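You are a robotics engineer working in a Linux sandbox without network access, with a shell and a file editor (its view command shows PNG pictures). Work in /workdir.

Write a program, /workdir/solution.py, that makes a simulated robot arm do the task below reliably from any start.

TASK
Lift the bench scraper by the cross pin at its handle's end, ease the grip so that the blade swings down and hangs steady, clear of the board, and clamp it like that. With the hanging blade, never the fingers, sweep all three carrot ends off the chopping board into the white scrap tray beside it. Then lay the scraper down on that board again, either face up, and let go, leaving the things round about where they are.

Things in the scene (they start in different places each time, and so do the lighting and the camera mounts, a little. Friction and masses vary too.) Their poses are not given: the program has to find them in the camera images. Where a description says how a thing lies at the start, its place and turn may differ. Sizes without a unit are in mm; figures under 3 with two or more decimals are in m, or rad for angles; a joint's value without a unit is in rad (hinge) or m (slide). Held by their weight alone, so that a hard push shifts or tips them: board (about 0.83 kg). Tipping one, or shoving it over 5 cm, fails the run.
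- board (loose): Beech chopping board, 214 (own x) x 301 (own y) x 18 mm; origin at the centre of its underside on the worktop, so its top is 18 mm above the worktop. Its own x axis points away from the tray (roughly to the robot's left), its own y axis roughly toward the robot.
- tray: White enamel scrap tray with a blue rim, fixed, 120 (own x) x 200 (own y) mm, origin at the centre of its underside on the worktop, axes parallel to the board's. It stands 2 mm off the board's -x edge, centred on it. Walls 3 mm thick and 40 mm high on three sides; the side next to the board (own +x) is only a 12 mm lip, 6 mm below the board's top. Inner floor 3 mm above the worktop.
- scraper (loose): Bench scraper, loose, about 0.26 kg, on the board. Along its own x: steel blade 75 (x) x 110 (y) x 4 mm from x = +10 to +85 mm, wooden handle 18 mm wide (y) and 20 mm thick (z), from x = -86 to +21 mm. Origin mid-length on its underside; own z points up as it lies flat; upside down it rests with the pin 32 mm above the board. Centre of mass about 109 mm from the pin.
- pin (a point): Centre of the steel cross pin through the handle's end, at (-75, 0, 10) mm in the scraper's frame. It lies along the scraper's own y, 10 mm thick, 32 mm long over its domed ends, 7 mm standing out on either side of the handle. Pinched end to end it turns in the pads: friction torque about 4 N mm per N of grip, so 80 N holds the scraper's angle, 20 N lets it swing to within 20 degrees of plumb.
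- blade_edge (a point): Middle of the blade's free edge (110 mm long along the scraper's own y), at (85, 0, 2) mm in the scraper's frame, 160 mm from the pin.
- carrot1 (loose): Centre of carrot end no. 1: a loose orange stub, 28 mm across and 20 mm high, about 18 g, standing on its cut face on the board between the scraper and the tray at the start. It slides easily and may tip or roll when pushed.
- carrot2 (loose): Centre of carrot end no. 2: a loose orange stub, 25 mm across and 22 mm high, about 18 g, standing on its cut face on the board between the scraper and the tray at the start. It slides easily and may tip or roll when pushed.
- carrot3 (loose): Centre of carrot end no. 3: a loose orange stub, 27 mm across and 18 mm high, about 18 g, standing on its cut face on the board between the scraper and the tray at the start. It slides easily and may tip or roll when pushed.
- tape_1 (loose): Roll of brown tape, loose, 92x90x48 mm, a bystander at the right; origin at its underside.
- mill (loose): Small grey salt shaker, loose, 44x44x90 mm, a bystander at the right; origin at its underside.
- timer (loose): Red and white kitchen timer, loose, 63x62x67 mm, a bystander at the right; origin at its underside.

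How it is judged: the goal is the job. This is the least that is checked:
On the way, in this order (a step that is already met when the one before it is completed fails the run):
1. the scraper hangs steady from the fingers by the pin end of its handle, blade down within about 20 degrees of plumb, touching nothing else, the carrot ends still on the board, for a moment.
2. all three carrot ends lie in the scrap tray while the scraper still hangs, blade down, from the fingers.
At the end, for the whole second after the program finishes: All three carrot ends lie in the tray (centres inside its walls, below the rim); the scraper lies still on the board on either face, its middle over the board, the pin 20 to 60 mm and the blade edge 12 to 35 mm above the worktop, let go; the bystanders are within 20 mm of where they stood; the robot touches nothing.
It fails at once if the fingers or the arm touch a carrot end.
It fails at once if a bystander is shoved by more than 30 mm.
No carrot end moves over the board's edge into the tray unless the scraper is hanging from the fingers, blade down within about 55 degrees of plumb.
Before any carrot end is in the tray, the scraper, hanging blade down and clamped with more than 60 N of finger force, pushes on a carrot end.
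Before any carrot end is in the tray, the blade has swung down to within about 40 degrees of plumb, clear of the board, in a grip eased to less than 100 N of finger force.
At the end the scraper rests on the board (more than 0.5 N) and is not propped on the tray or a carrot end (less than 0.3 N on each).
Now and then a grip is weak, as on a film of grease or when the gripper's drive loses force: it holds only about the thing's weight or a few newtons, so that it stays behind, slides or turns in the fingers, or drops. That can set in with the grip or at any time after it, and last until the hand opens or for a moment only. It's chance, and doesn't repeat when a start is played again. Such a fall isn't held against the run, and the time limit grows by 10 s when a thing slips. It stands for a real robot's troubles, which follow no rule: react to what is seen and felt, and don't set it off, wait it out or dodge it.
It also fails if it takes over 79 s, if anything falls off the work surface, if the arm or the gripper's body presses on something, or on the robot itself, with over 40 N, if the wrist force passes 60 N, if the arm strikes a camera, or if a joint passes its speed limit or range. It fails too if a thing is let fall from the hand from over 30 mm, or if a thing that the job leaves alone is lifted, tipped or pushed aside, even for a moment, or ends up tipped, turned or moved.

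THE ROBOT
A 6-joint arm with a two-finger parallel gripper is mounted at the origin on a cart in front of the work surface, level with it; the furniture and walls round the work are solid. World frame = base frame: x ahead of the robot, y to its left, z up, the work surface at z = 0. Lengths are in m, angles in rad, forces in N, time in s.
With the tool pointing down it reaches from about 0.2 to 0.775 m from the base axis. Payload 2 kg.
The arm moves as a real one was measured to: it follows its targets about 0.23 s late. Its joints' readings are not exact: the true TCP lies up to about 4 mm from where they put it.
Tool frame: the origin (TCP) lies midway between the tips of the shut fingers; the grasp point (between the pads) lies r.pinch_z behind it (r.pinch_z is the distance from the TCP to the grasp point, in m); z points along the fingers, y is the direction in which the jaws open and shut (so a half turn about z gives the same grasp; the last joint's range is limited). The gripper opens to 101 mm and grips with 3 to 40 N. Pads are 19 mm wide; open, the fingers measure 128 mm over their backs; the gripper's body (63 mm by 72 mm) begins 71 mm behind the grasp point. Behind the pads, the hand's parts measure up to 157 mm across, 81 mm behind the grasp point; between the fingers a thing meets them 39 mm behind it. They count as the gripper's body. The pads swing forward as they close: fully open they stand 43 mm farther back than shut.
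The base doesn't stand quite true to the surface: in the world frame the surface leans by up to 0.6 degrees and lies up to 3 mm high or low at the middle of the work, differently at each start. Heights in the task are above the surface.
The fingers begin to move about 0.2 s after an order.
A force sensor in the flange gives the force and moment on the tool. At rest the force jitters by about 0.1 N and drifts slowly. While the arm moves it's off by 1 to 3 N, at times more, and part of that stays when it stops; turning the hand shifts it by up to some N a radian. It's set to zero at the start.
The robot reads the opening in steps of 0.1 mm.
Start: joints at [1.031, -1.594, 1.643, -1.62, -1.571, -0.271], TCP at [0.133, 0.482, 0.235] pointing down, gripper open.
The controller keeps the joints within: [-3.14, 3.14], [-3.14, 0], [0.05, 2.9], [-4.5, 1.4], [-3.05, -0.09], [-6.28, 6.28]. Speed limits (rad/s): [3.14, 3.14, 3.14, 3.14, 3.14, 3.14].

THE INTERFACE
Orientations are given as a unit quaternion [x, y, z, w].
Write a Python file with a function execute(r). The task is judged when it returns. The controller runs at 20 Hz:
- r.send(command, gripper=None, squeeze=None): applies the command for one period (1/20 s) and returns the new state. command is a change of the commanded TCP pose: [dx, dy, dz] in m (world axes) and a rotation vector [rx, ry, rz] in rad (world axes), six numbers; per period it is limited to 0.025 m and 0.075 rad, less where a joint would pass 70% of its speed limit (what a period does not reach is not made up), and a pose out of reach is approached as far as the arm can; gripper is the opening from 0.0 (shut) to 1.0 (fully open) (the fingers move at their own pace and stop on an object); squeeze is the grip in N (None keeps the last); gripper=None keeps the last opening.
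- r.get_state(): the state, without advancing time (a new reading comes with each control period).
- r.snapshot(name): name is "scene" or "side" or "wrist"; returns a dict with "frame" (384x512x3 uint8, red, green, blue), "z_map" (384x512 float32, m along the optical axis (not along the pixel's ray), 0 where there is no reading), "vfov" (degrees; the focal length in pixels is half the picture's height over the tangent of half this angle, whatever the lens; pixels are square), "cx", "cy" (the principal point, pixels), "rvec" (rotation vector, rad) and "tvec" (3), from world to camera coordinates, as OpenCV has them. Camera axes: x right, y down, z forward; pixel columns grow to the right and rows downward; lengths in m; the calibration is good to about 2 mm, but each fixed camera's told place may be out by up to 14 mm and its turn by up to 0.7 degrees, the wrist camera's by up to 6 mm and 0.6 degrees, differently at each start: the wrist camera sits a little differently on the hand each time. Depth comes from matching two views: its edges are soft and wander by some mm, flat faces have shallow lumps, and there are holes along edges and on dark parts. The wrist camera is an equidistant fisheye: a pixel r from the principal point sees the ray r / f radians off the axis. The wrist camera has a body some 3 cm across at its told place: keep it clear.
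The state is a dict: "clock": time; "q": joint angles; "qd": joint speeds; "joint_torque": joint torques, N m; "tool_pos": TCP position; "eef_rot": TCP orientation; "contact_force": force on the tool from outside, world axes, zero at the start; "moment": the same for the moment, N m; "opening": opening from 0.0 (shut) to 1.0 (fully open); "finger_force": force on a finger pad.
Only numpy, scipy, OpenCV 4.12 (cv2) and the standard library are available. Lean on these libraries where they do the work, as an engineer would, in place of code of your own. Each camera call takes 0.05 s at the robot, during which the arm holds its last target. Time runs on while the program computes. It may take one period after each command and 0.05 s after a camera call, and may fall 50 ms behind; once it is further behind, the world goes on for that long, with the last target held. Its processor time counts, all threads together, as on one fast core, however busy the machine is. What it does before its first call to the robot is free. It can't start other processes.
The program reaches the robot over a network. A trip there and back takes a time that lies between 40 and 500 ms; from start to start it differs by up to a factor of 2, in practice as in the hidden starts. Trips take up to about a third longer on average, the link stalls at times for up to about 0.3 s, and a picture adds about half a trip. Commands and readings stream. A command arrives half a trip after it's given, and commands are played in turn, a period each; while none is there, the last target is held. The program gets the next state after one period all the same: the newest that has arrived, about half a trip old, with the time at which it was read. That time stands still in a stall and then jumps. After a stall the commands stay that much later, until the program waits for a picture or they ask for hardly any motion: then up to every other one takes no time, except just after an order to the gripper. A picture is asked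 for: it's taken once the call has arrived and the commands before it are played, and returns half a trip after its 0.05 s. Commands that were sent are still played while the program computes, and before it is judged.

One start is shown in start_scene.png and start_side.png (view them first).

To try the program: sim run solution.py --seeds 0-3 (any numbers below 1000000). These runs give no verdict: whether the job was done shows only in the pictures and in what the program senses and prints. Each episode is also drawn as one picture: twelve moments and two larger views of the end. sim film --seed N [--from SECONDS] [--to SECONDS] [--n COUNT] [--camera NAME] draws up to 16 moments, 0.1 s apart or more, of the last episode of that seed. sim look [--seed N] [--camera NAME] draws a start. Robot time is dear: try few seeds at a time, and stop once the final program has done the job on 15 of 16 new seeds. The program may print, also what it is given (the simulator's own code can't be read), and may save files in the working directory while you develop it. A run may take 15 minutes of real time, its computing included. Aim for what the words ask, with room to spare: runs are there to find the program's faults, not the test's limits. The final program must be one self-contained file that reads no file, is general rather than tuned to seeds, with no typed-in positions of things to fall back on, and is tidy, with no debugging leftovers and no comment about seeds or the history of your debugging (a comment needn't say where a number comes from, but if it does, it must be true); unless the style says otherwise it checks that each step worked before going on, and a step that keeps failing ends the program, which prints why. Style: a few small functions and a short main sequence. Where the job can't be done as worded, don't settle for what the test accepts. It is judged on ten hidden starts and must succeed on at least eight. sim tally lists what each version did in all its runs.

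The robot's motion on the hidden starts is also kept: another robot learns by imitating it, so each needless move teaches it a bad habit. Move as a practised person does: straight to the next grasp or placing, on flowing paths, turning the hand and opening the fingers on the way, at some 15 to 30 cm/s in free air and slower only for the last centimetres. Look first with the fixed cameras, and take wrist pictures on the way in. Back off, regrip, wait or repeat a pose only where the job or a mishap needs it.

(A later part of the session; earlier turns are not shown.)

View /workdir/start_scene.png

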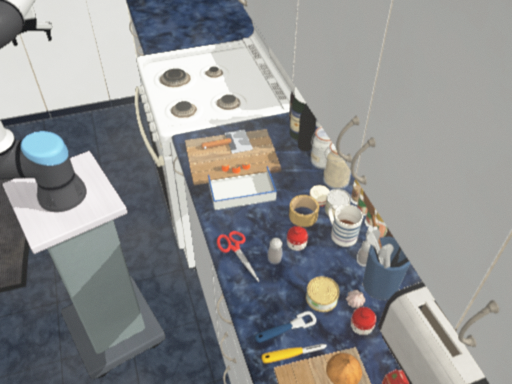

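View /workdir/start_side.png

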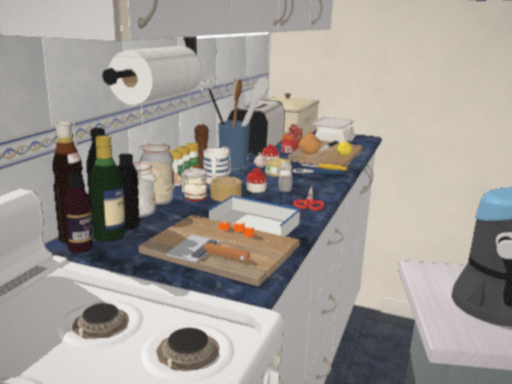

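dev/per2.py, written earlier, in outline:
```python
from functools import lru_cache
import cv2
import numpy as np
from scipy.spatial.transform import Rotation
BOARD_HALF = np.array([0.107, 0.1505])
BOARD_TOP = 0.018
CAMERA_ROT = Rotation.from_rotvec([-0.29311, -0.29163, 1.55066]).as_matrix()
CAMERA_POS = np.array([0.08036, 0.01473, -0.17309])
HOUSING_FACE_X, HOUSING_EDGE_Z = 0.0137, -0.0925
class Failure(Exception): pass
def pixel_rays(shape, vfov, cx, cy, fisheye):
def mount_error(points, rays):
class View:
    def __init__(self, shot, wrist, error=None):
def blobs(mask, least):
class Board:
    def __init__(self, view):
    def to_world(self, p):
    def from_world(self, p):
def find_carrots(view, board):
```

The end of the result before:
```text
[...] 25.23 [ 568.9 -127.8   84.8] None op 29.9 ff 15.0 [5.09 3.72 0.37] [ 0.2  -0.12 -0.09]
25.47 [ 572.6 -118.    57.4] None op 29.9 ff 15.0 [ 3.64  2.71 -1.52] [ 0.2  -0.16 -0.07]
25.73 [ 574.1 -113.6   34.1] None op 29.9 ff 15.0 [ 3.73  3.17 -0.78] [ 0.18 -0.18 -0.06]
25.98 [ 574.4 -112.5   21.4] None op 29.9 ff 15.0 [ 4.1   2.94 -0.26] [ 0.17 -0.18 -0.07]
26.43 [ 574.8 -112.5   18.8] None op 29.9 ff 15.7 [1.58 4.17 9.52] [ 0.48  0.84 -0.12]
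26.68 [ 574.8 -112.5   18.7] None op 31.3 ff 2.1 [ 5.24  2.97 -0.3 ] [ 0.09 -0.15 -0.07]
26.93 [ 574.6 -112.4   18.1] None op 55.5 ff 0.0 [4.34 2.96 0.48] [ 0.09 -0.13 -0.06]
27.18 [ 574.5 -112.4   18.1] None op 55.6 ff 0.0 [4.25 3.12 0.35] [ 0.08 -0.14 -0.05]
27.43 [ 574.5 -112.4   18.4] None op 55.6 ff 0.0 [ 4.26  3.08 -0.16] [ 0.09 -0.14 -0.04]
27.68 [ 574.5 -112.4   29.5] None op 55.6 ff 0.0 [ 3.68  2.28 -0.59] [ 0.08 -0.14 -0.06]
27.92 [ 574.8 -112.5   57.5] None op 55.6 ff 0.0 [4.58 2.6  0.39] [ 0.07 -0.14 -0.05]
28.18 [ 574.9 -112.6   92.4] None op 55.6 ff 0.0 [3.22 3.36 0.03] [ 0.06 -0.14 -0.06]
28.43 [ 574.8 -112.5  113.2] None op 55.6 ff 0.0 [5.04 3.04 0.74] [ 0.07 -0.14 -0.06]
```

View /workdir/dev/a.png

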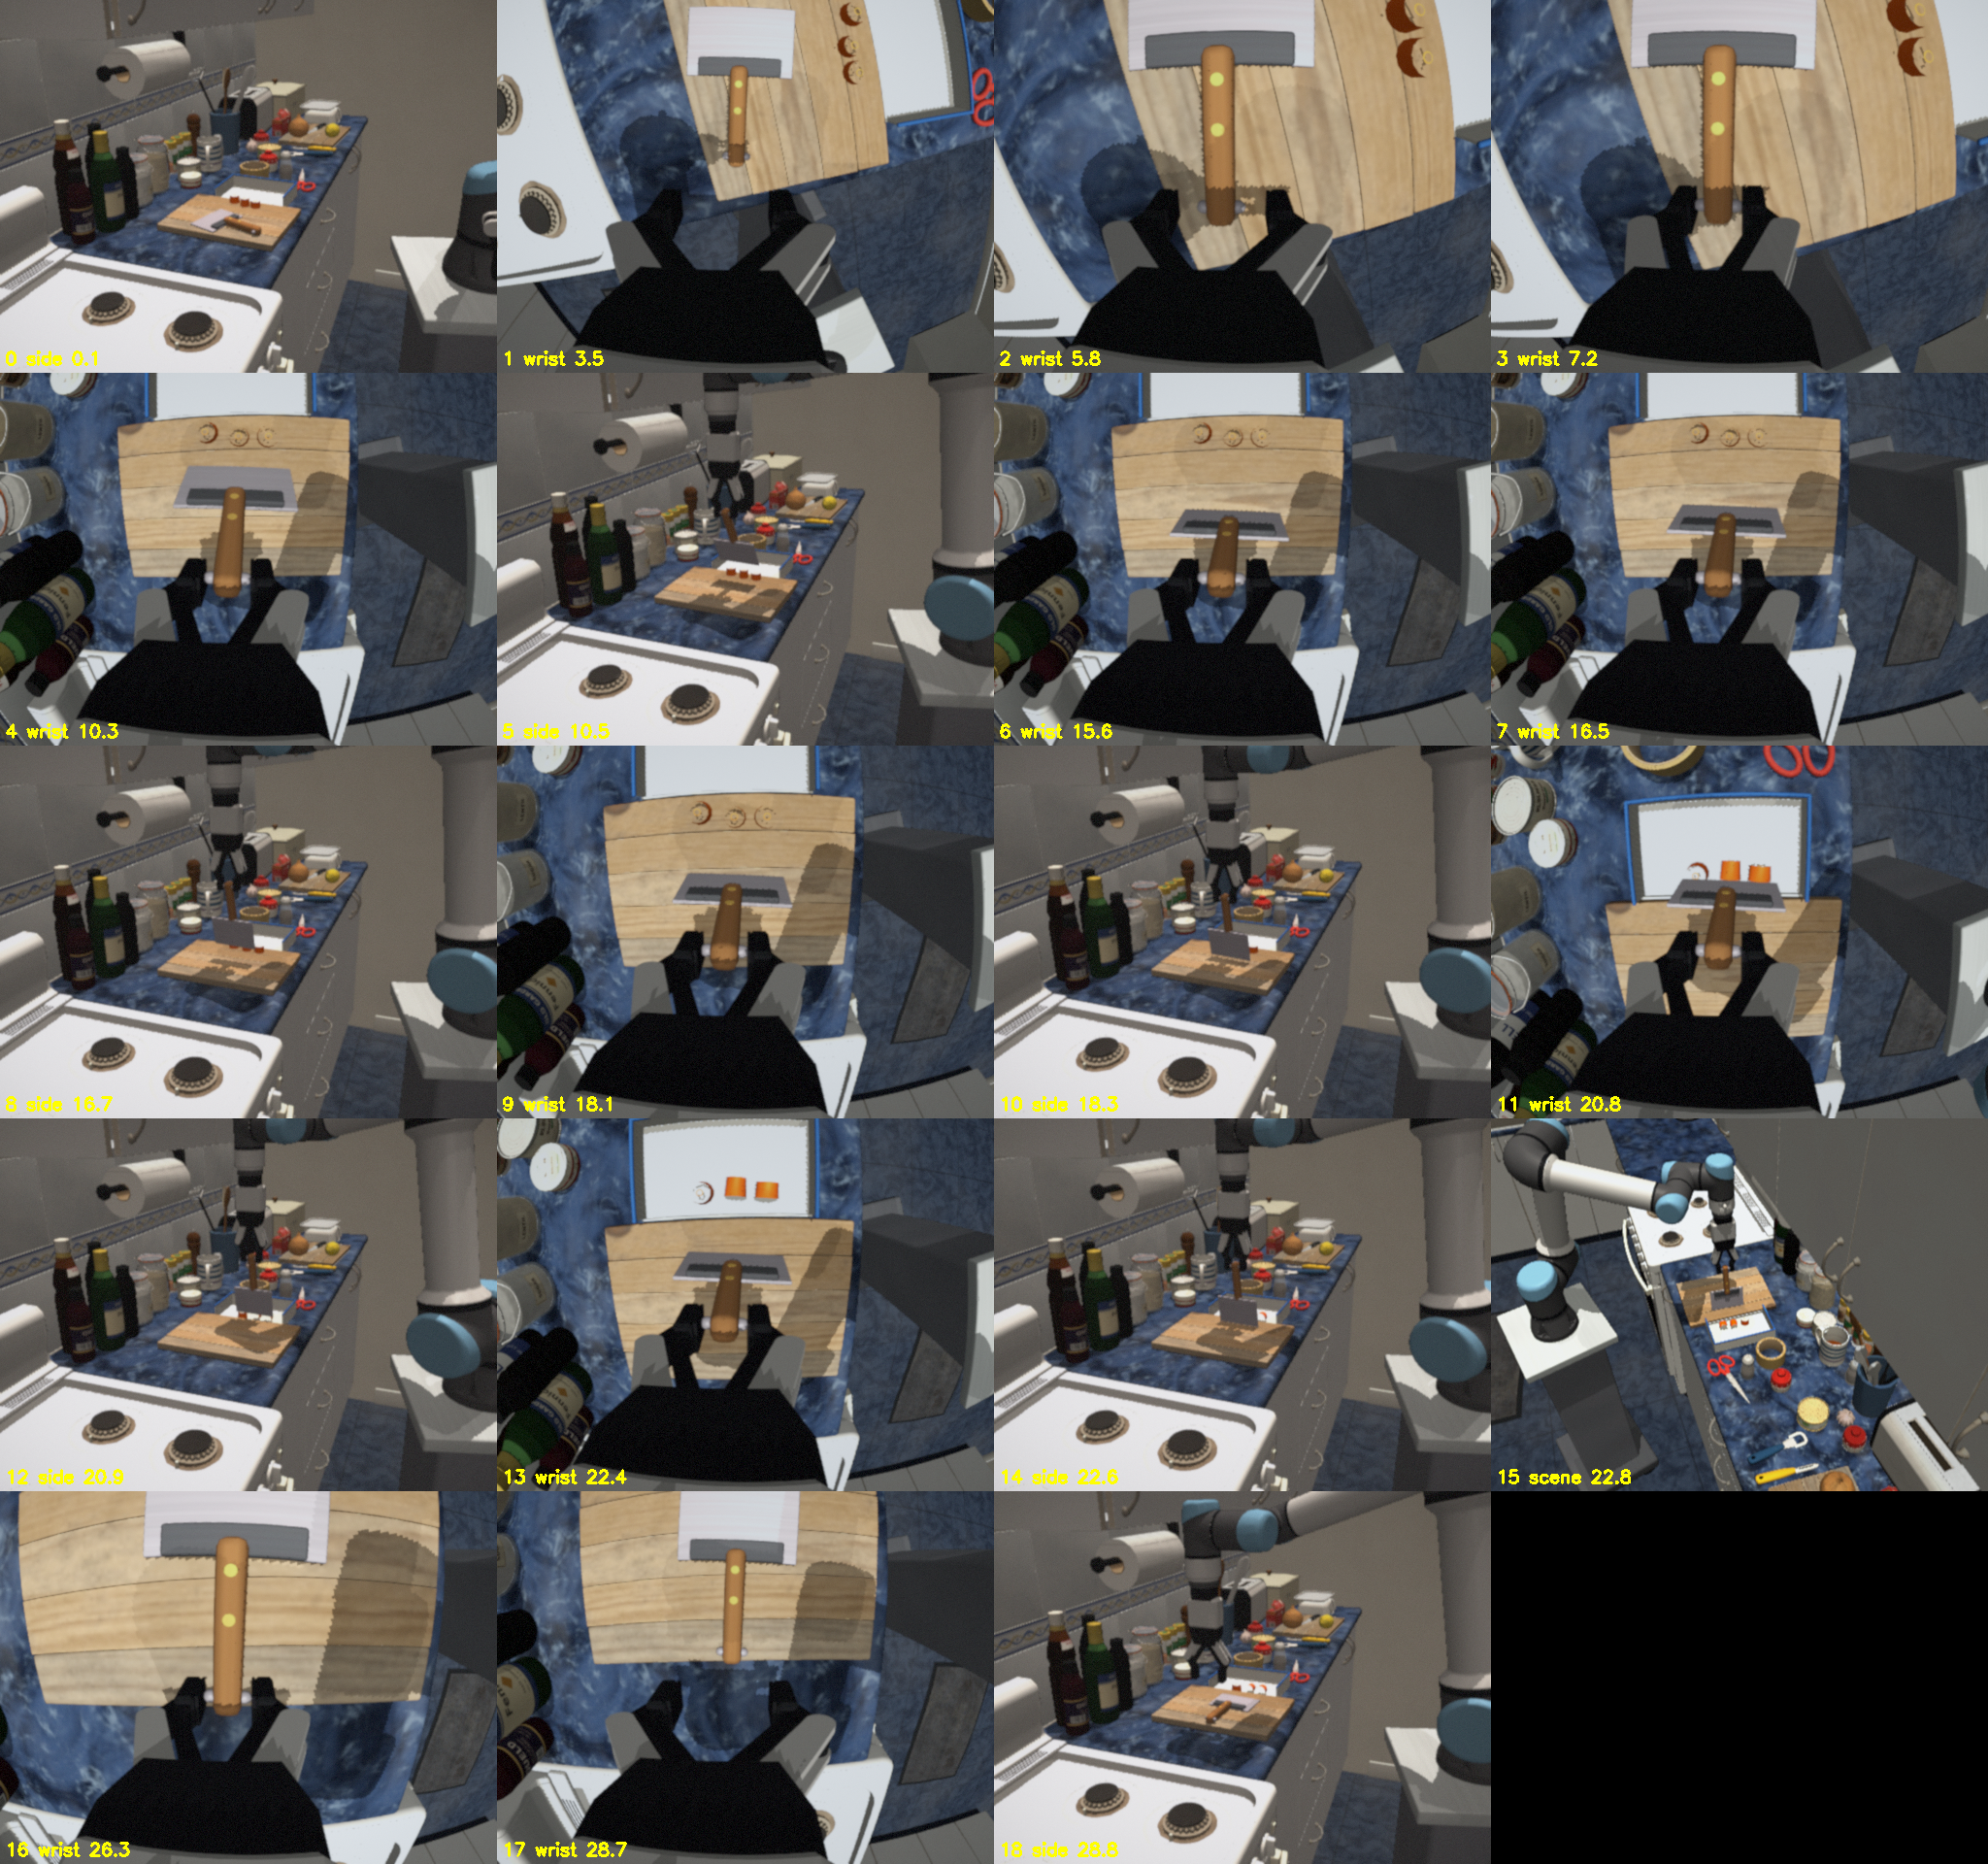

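```bash
cd /workdir/dev; cat > t2.py <<'E'
from per2 import *
import pickle,glob
np.set_printoptions(precision=1,suppress=True,linewidth=200)
ims=[]
for f in sorted(glob.glob('d_*.pkl')):
    d=pickle.load(open(f,'rb'));print();row=[]
    for k in (3,4,6,7,9,11,13,16):
        v=View(d['shots'][k],True,d['err']);p=v.in_tool
        lim=0.1 if k not in(3,16) else -.004
        m=v.warm&(abs(p[...,1])<.006)&(p[...,2]>-.03)&(p[...,2]<lim)&(p[...,0]>-.03)&(p[...,0]<.11)
        q=p[m][:,[0,2]]
        r=np.hypot(*(q-[0,-.007]).T);s=q[(r>.01)&(r<.08)]
        mid=s.mean(0);a=np.linalg.svd(s-mid,full_matrices=False)[2][0];a*=np.sign(a@mid)
        n=np.array([a[1],-a[0]]);t=(q-mid)@a
        pin=mid+a*(np.percentile(t,3)+.011)-n*.01
        print(k,len(q),np.degrees(np.arctan2(*a)).round(1),pin*1000,np.percentile(t,[.5,3,10])*1000)
        m=(abs(p[...,1])<.006)&(p[...,2]>-.04)&(p[...,2]<.2)&(p[...,0]>-.04)&(p[...,0]<.1)
        im=np.zeros((720,420,3),'u1');im[::30,::3]=90;im[::3,::30]=90;im[120]=200;im[:,120]=200;im[((p[m][:,2]+.04)*3000).astype(int),((p[m][:,0]+.04)*3000).astype(int)]=np.where(v.warm[m][:,None],(0,160,255),(255,255,255))
        if k in(3,4,7,13):row.append(im)
    ims.append(np.hstack(row))
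cv2.imwrite('a.png',np.vstack(ims))
E
python3 t2.py
```

View /workdir/dev/a.png

```text

3 3830 89.7 [ 6.1 -8.6] [-48.2 -41.1 -32.9]
4 2020 28.0 [-3.3 -7.1] [-34.3 -33.8 -32.8]
6 1473 11.6 [-5.7 -8.2] [-27.6 -27.2 -26.6]
7 1534 13.2 [-5.6 -7.7] [-29.  -28.5 -27.8]
9 1590 14.9 [-5.4 -7.5] [-29.2 -28.7 -28. ]
11 1510 12.7 [-5.9 -7.6] [-28.1 -27.7 -27.1]
13 1502 12.7 [-5.5 -7.5] [-28.6 -28.  -27.4]
16 3787 89.2 [ 6.2 -8.3] [-47.  -42.  -33.7]

3 3992 89.8 [ 6.7 -8.3] [-49.5 -42.7 -33.7]
4 2033 28.3 [-2.9 -6.7] [-34.7 -34.2 -33.1]
6 1584 15.3 [-4.4 -6.4] [-30.4 -29.6 -29. ]
7 1447 11.7 [-4.7 -6.3] [-29.5 -29.  -28.2]
9 1464 12.6 [-4.8 -6.2] [-29.1 -28.7 -28. ]
11 1358 8.9 [-5.1 -6.4] [-27.5 -27.1 -26.4]
13 1493 13.5 [-4.6 -6. ] [-29.6 -29.  -28.4]
16 3873 89.3 [ 7.4 -7. ] [-49.  -43.6 -34.5]
```

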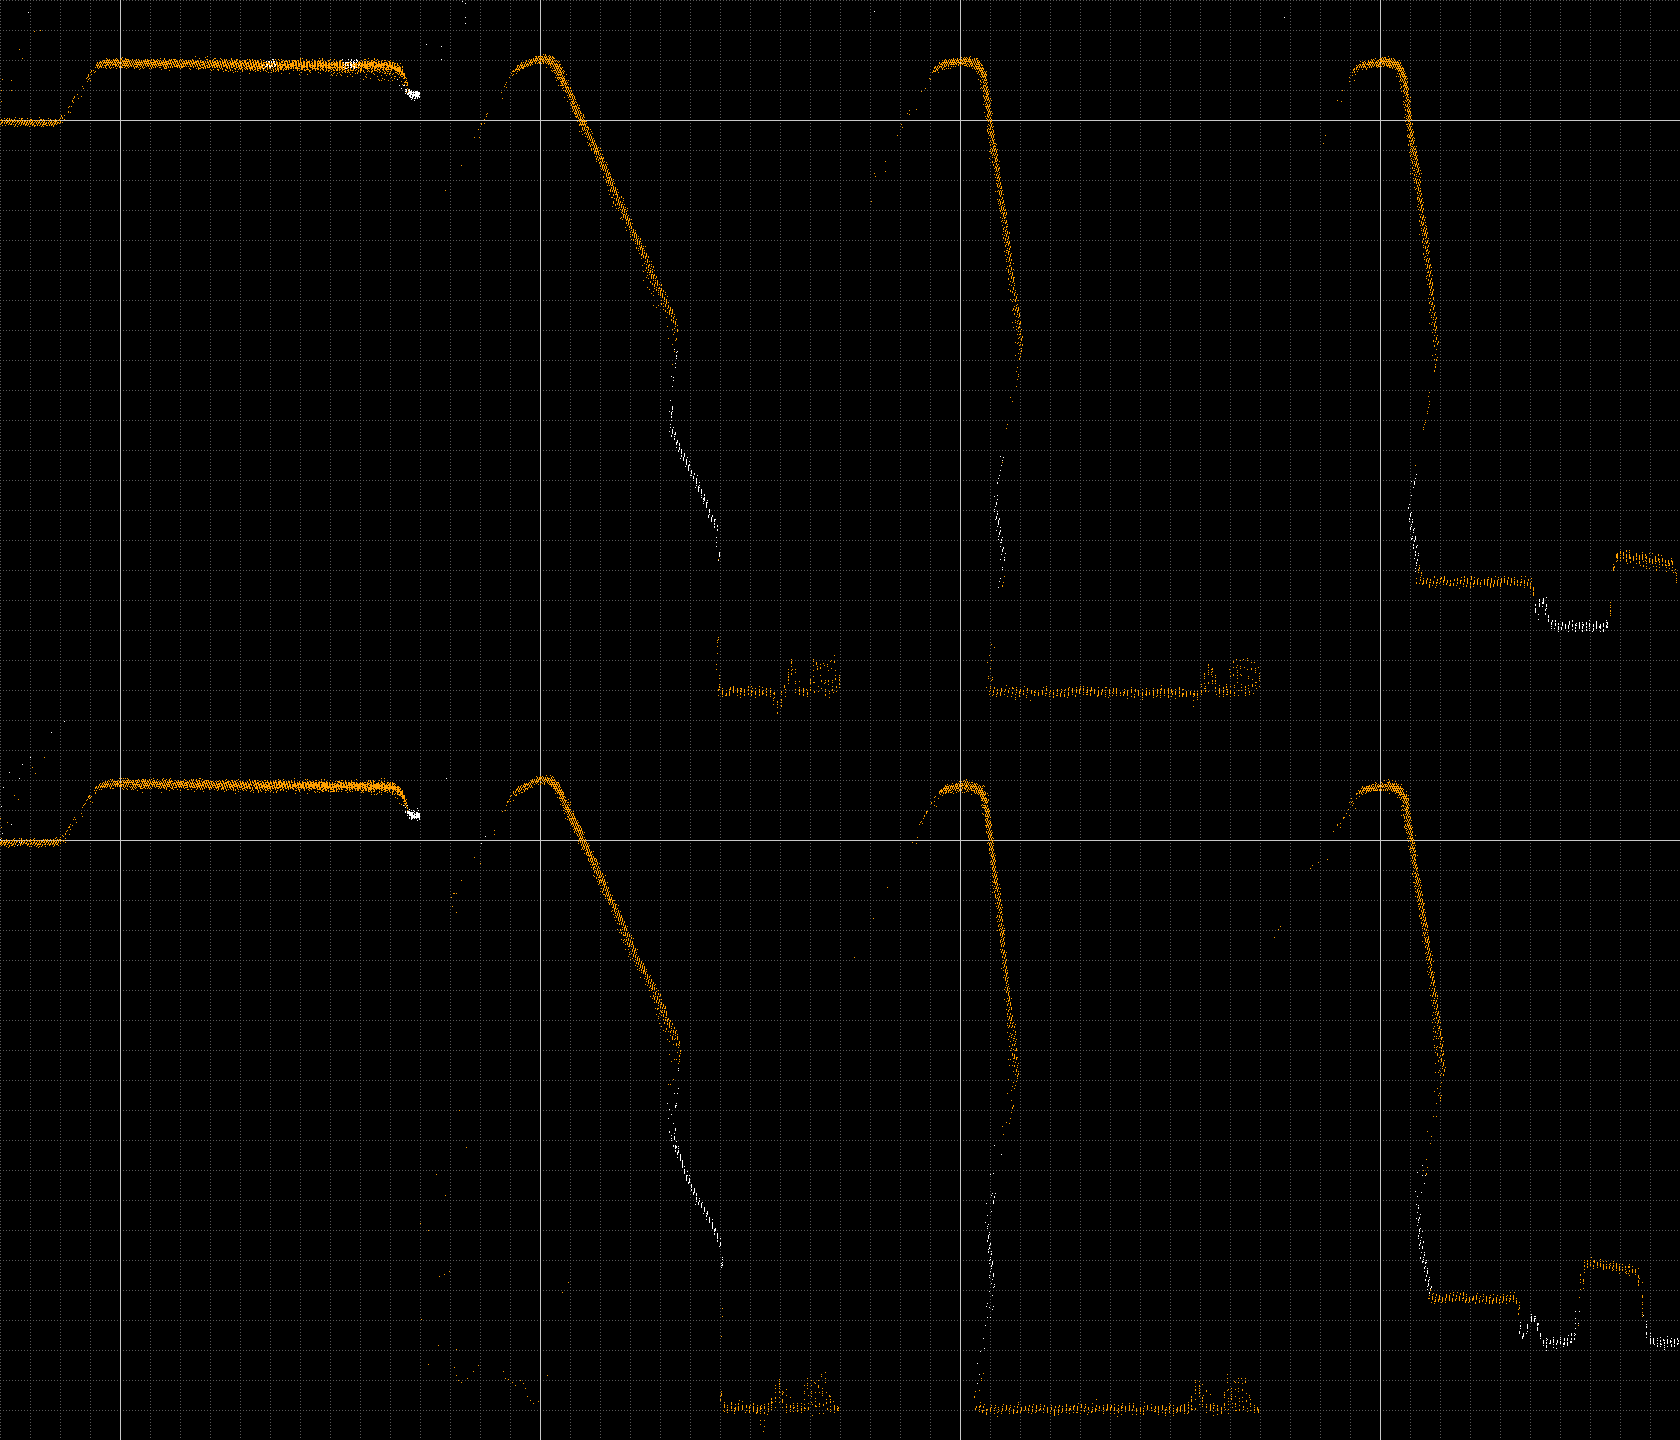

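```bash
cd /workdir/dev; cat > t3.py <<'E'
from per2 import *
import pickle,glob
np.set_printoptions(precision=1,suppress=True,linewidth=200)
im=np.full((800,1900,3),255,'u1')
for j,f in enumerate(sorted(glob.glob('d_*.pkl'))):
    d=pickle.load(open(f,'rb'));print()
    for k in (4,6,7,9,11,13):
        v=View(d['shots'][k],True,d['err']);p=v.in_tool
        x,y,z=p.transpose(2,0,1)
        m=v.warm&(abs(y)<.006)&(abs(x-.02)<.04)
        a=m&(z>0)&(z<.055);b,c=np.polyfit(z[a],x[a],1);top=np.percentile(z[m&(z>-.04)&(z<.055)],5)
        print(k,np.degrees(np.arctan(b)).round(1),(c*1000).round(1),(top*1000).round(1))
    pts=[];p2=[]
    for s in d['log']:
        T=Rotation.from_quat(s['eef_rot']).as_matrix();pts.append([(s['clock']-7)*100,200+400*j+(T.T@s['moment'])[1]*500]);p2.append([(s['clock']-7)*100,390+400*j-s['finger_force']*3])
    cv2.polylines(im,[np.array(pts).astype('i4')],False,(0,0,0));cv2.polylines(im,[np.array(p2).astype('i4')],False,(0,0,255))
im[::5,::100]=128
cv2.imwrite('a.png',im)
E
python3 t3.py
```

View /workdir/dev/a.png

```text

4 24.9 13.7 -20.3
6 7.0 9.3 -20.3
7 8.7 9.6 -19.8
9 10.9 9.9 -19.9
11 7.9 9.5 -19.7
13 7.9 9.6 -19.7

4 25.1 14.2 -19.9
6 10.6 10.9 -18.9
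7 6.9 10.1 -18.3
9 7.4 10.3 -18.3
11 3.4 9.8 -18.2
13 8.8 10.4 -18.2
```

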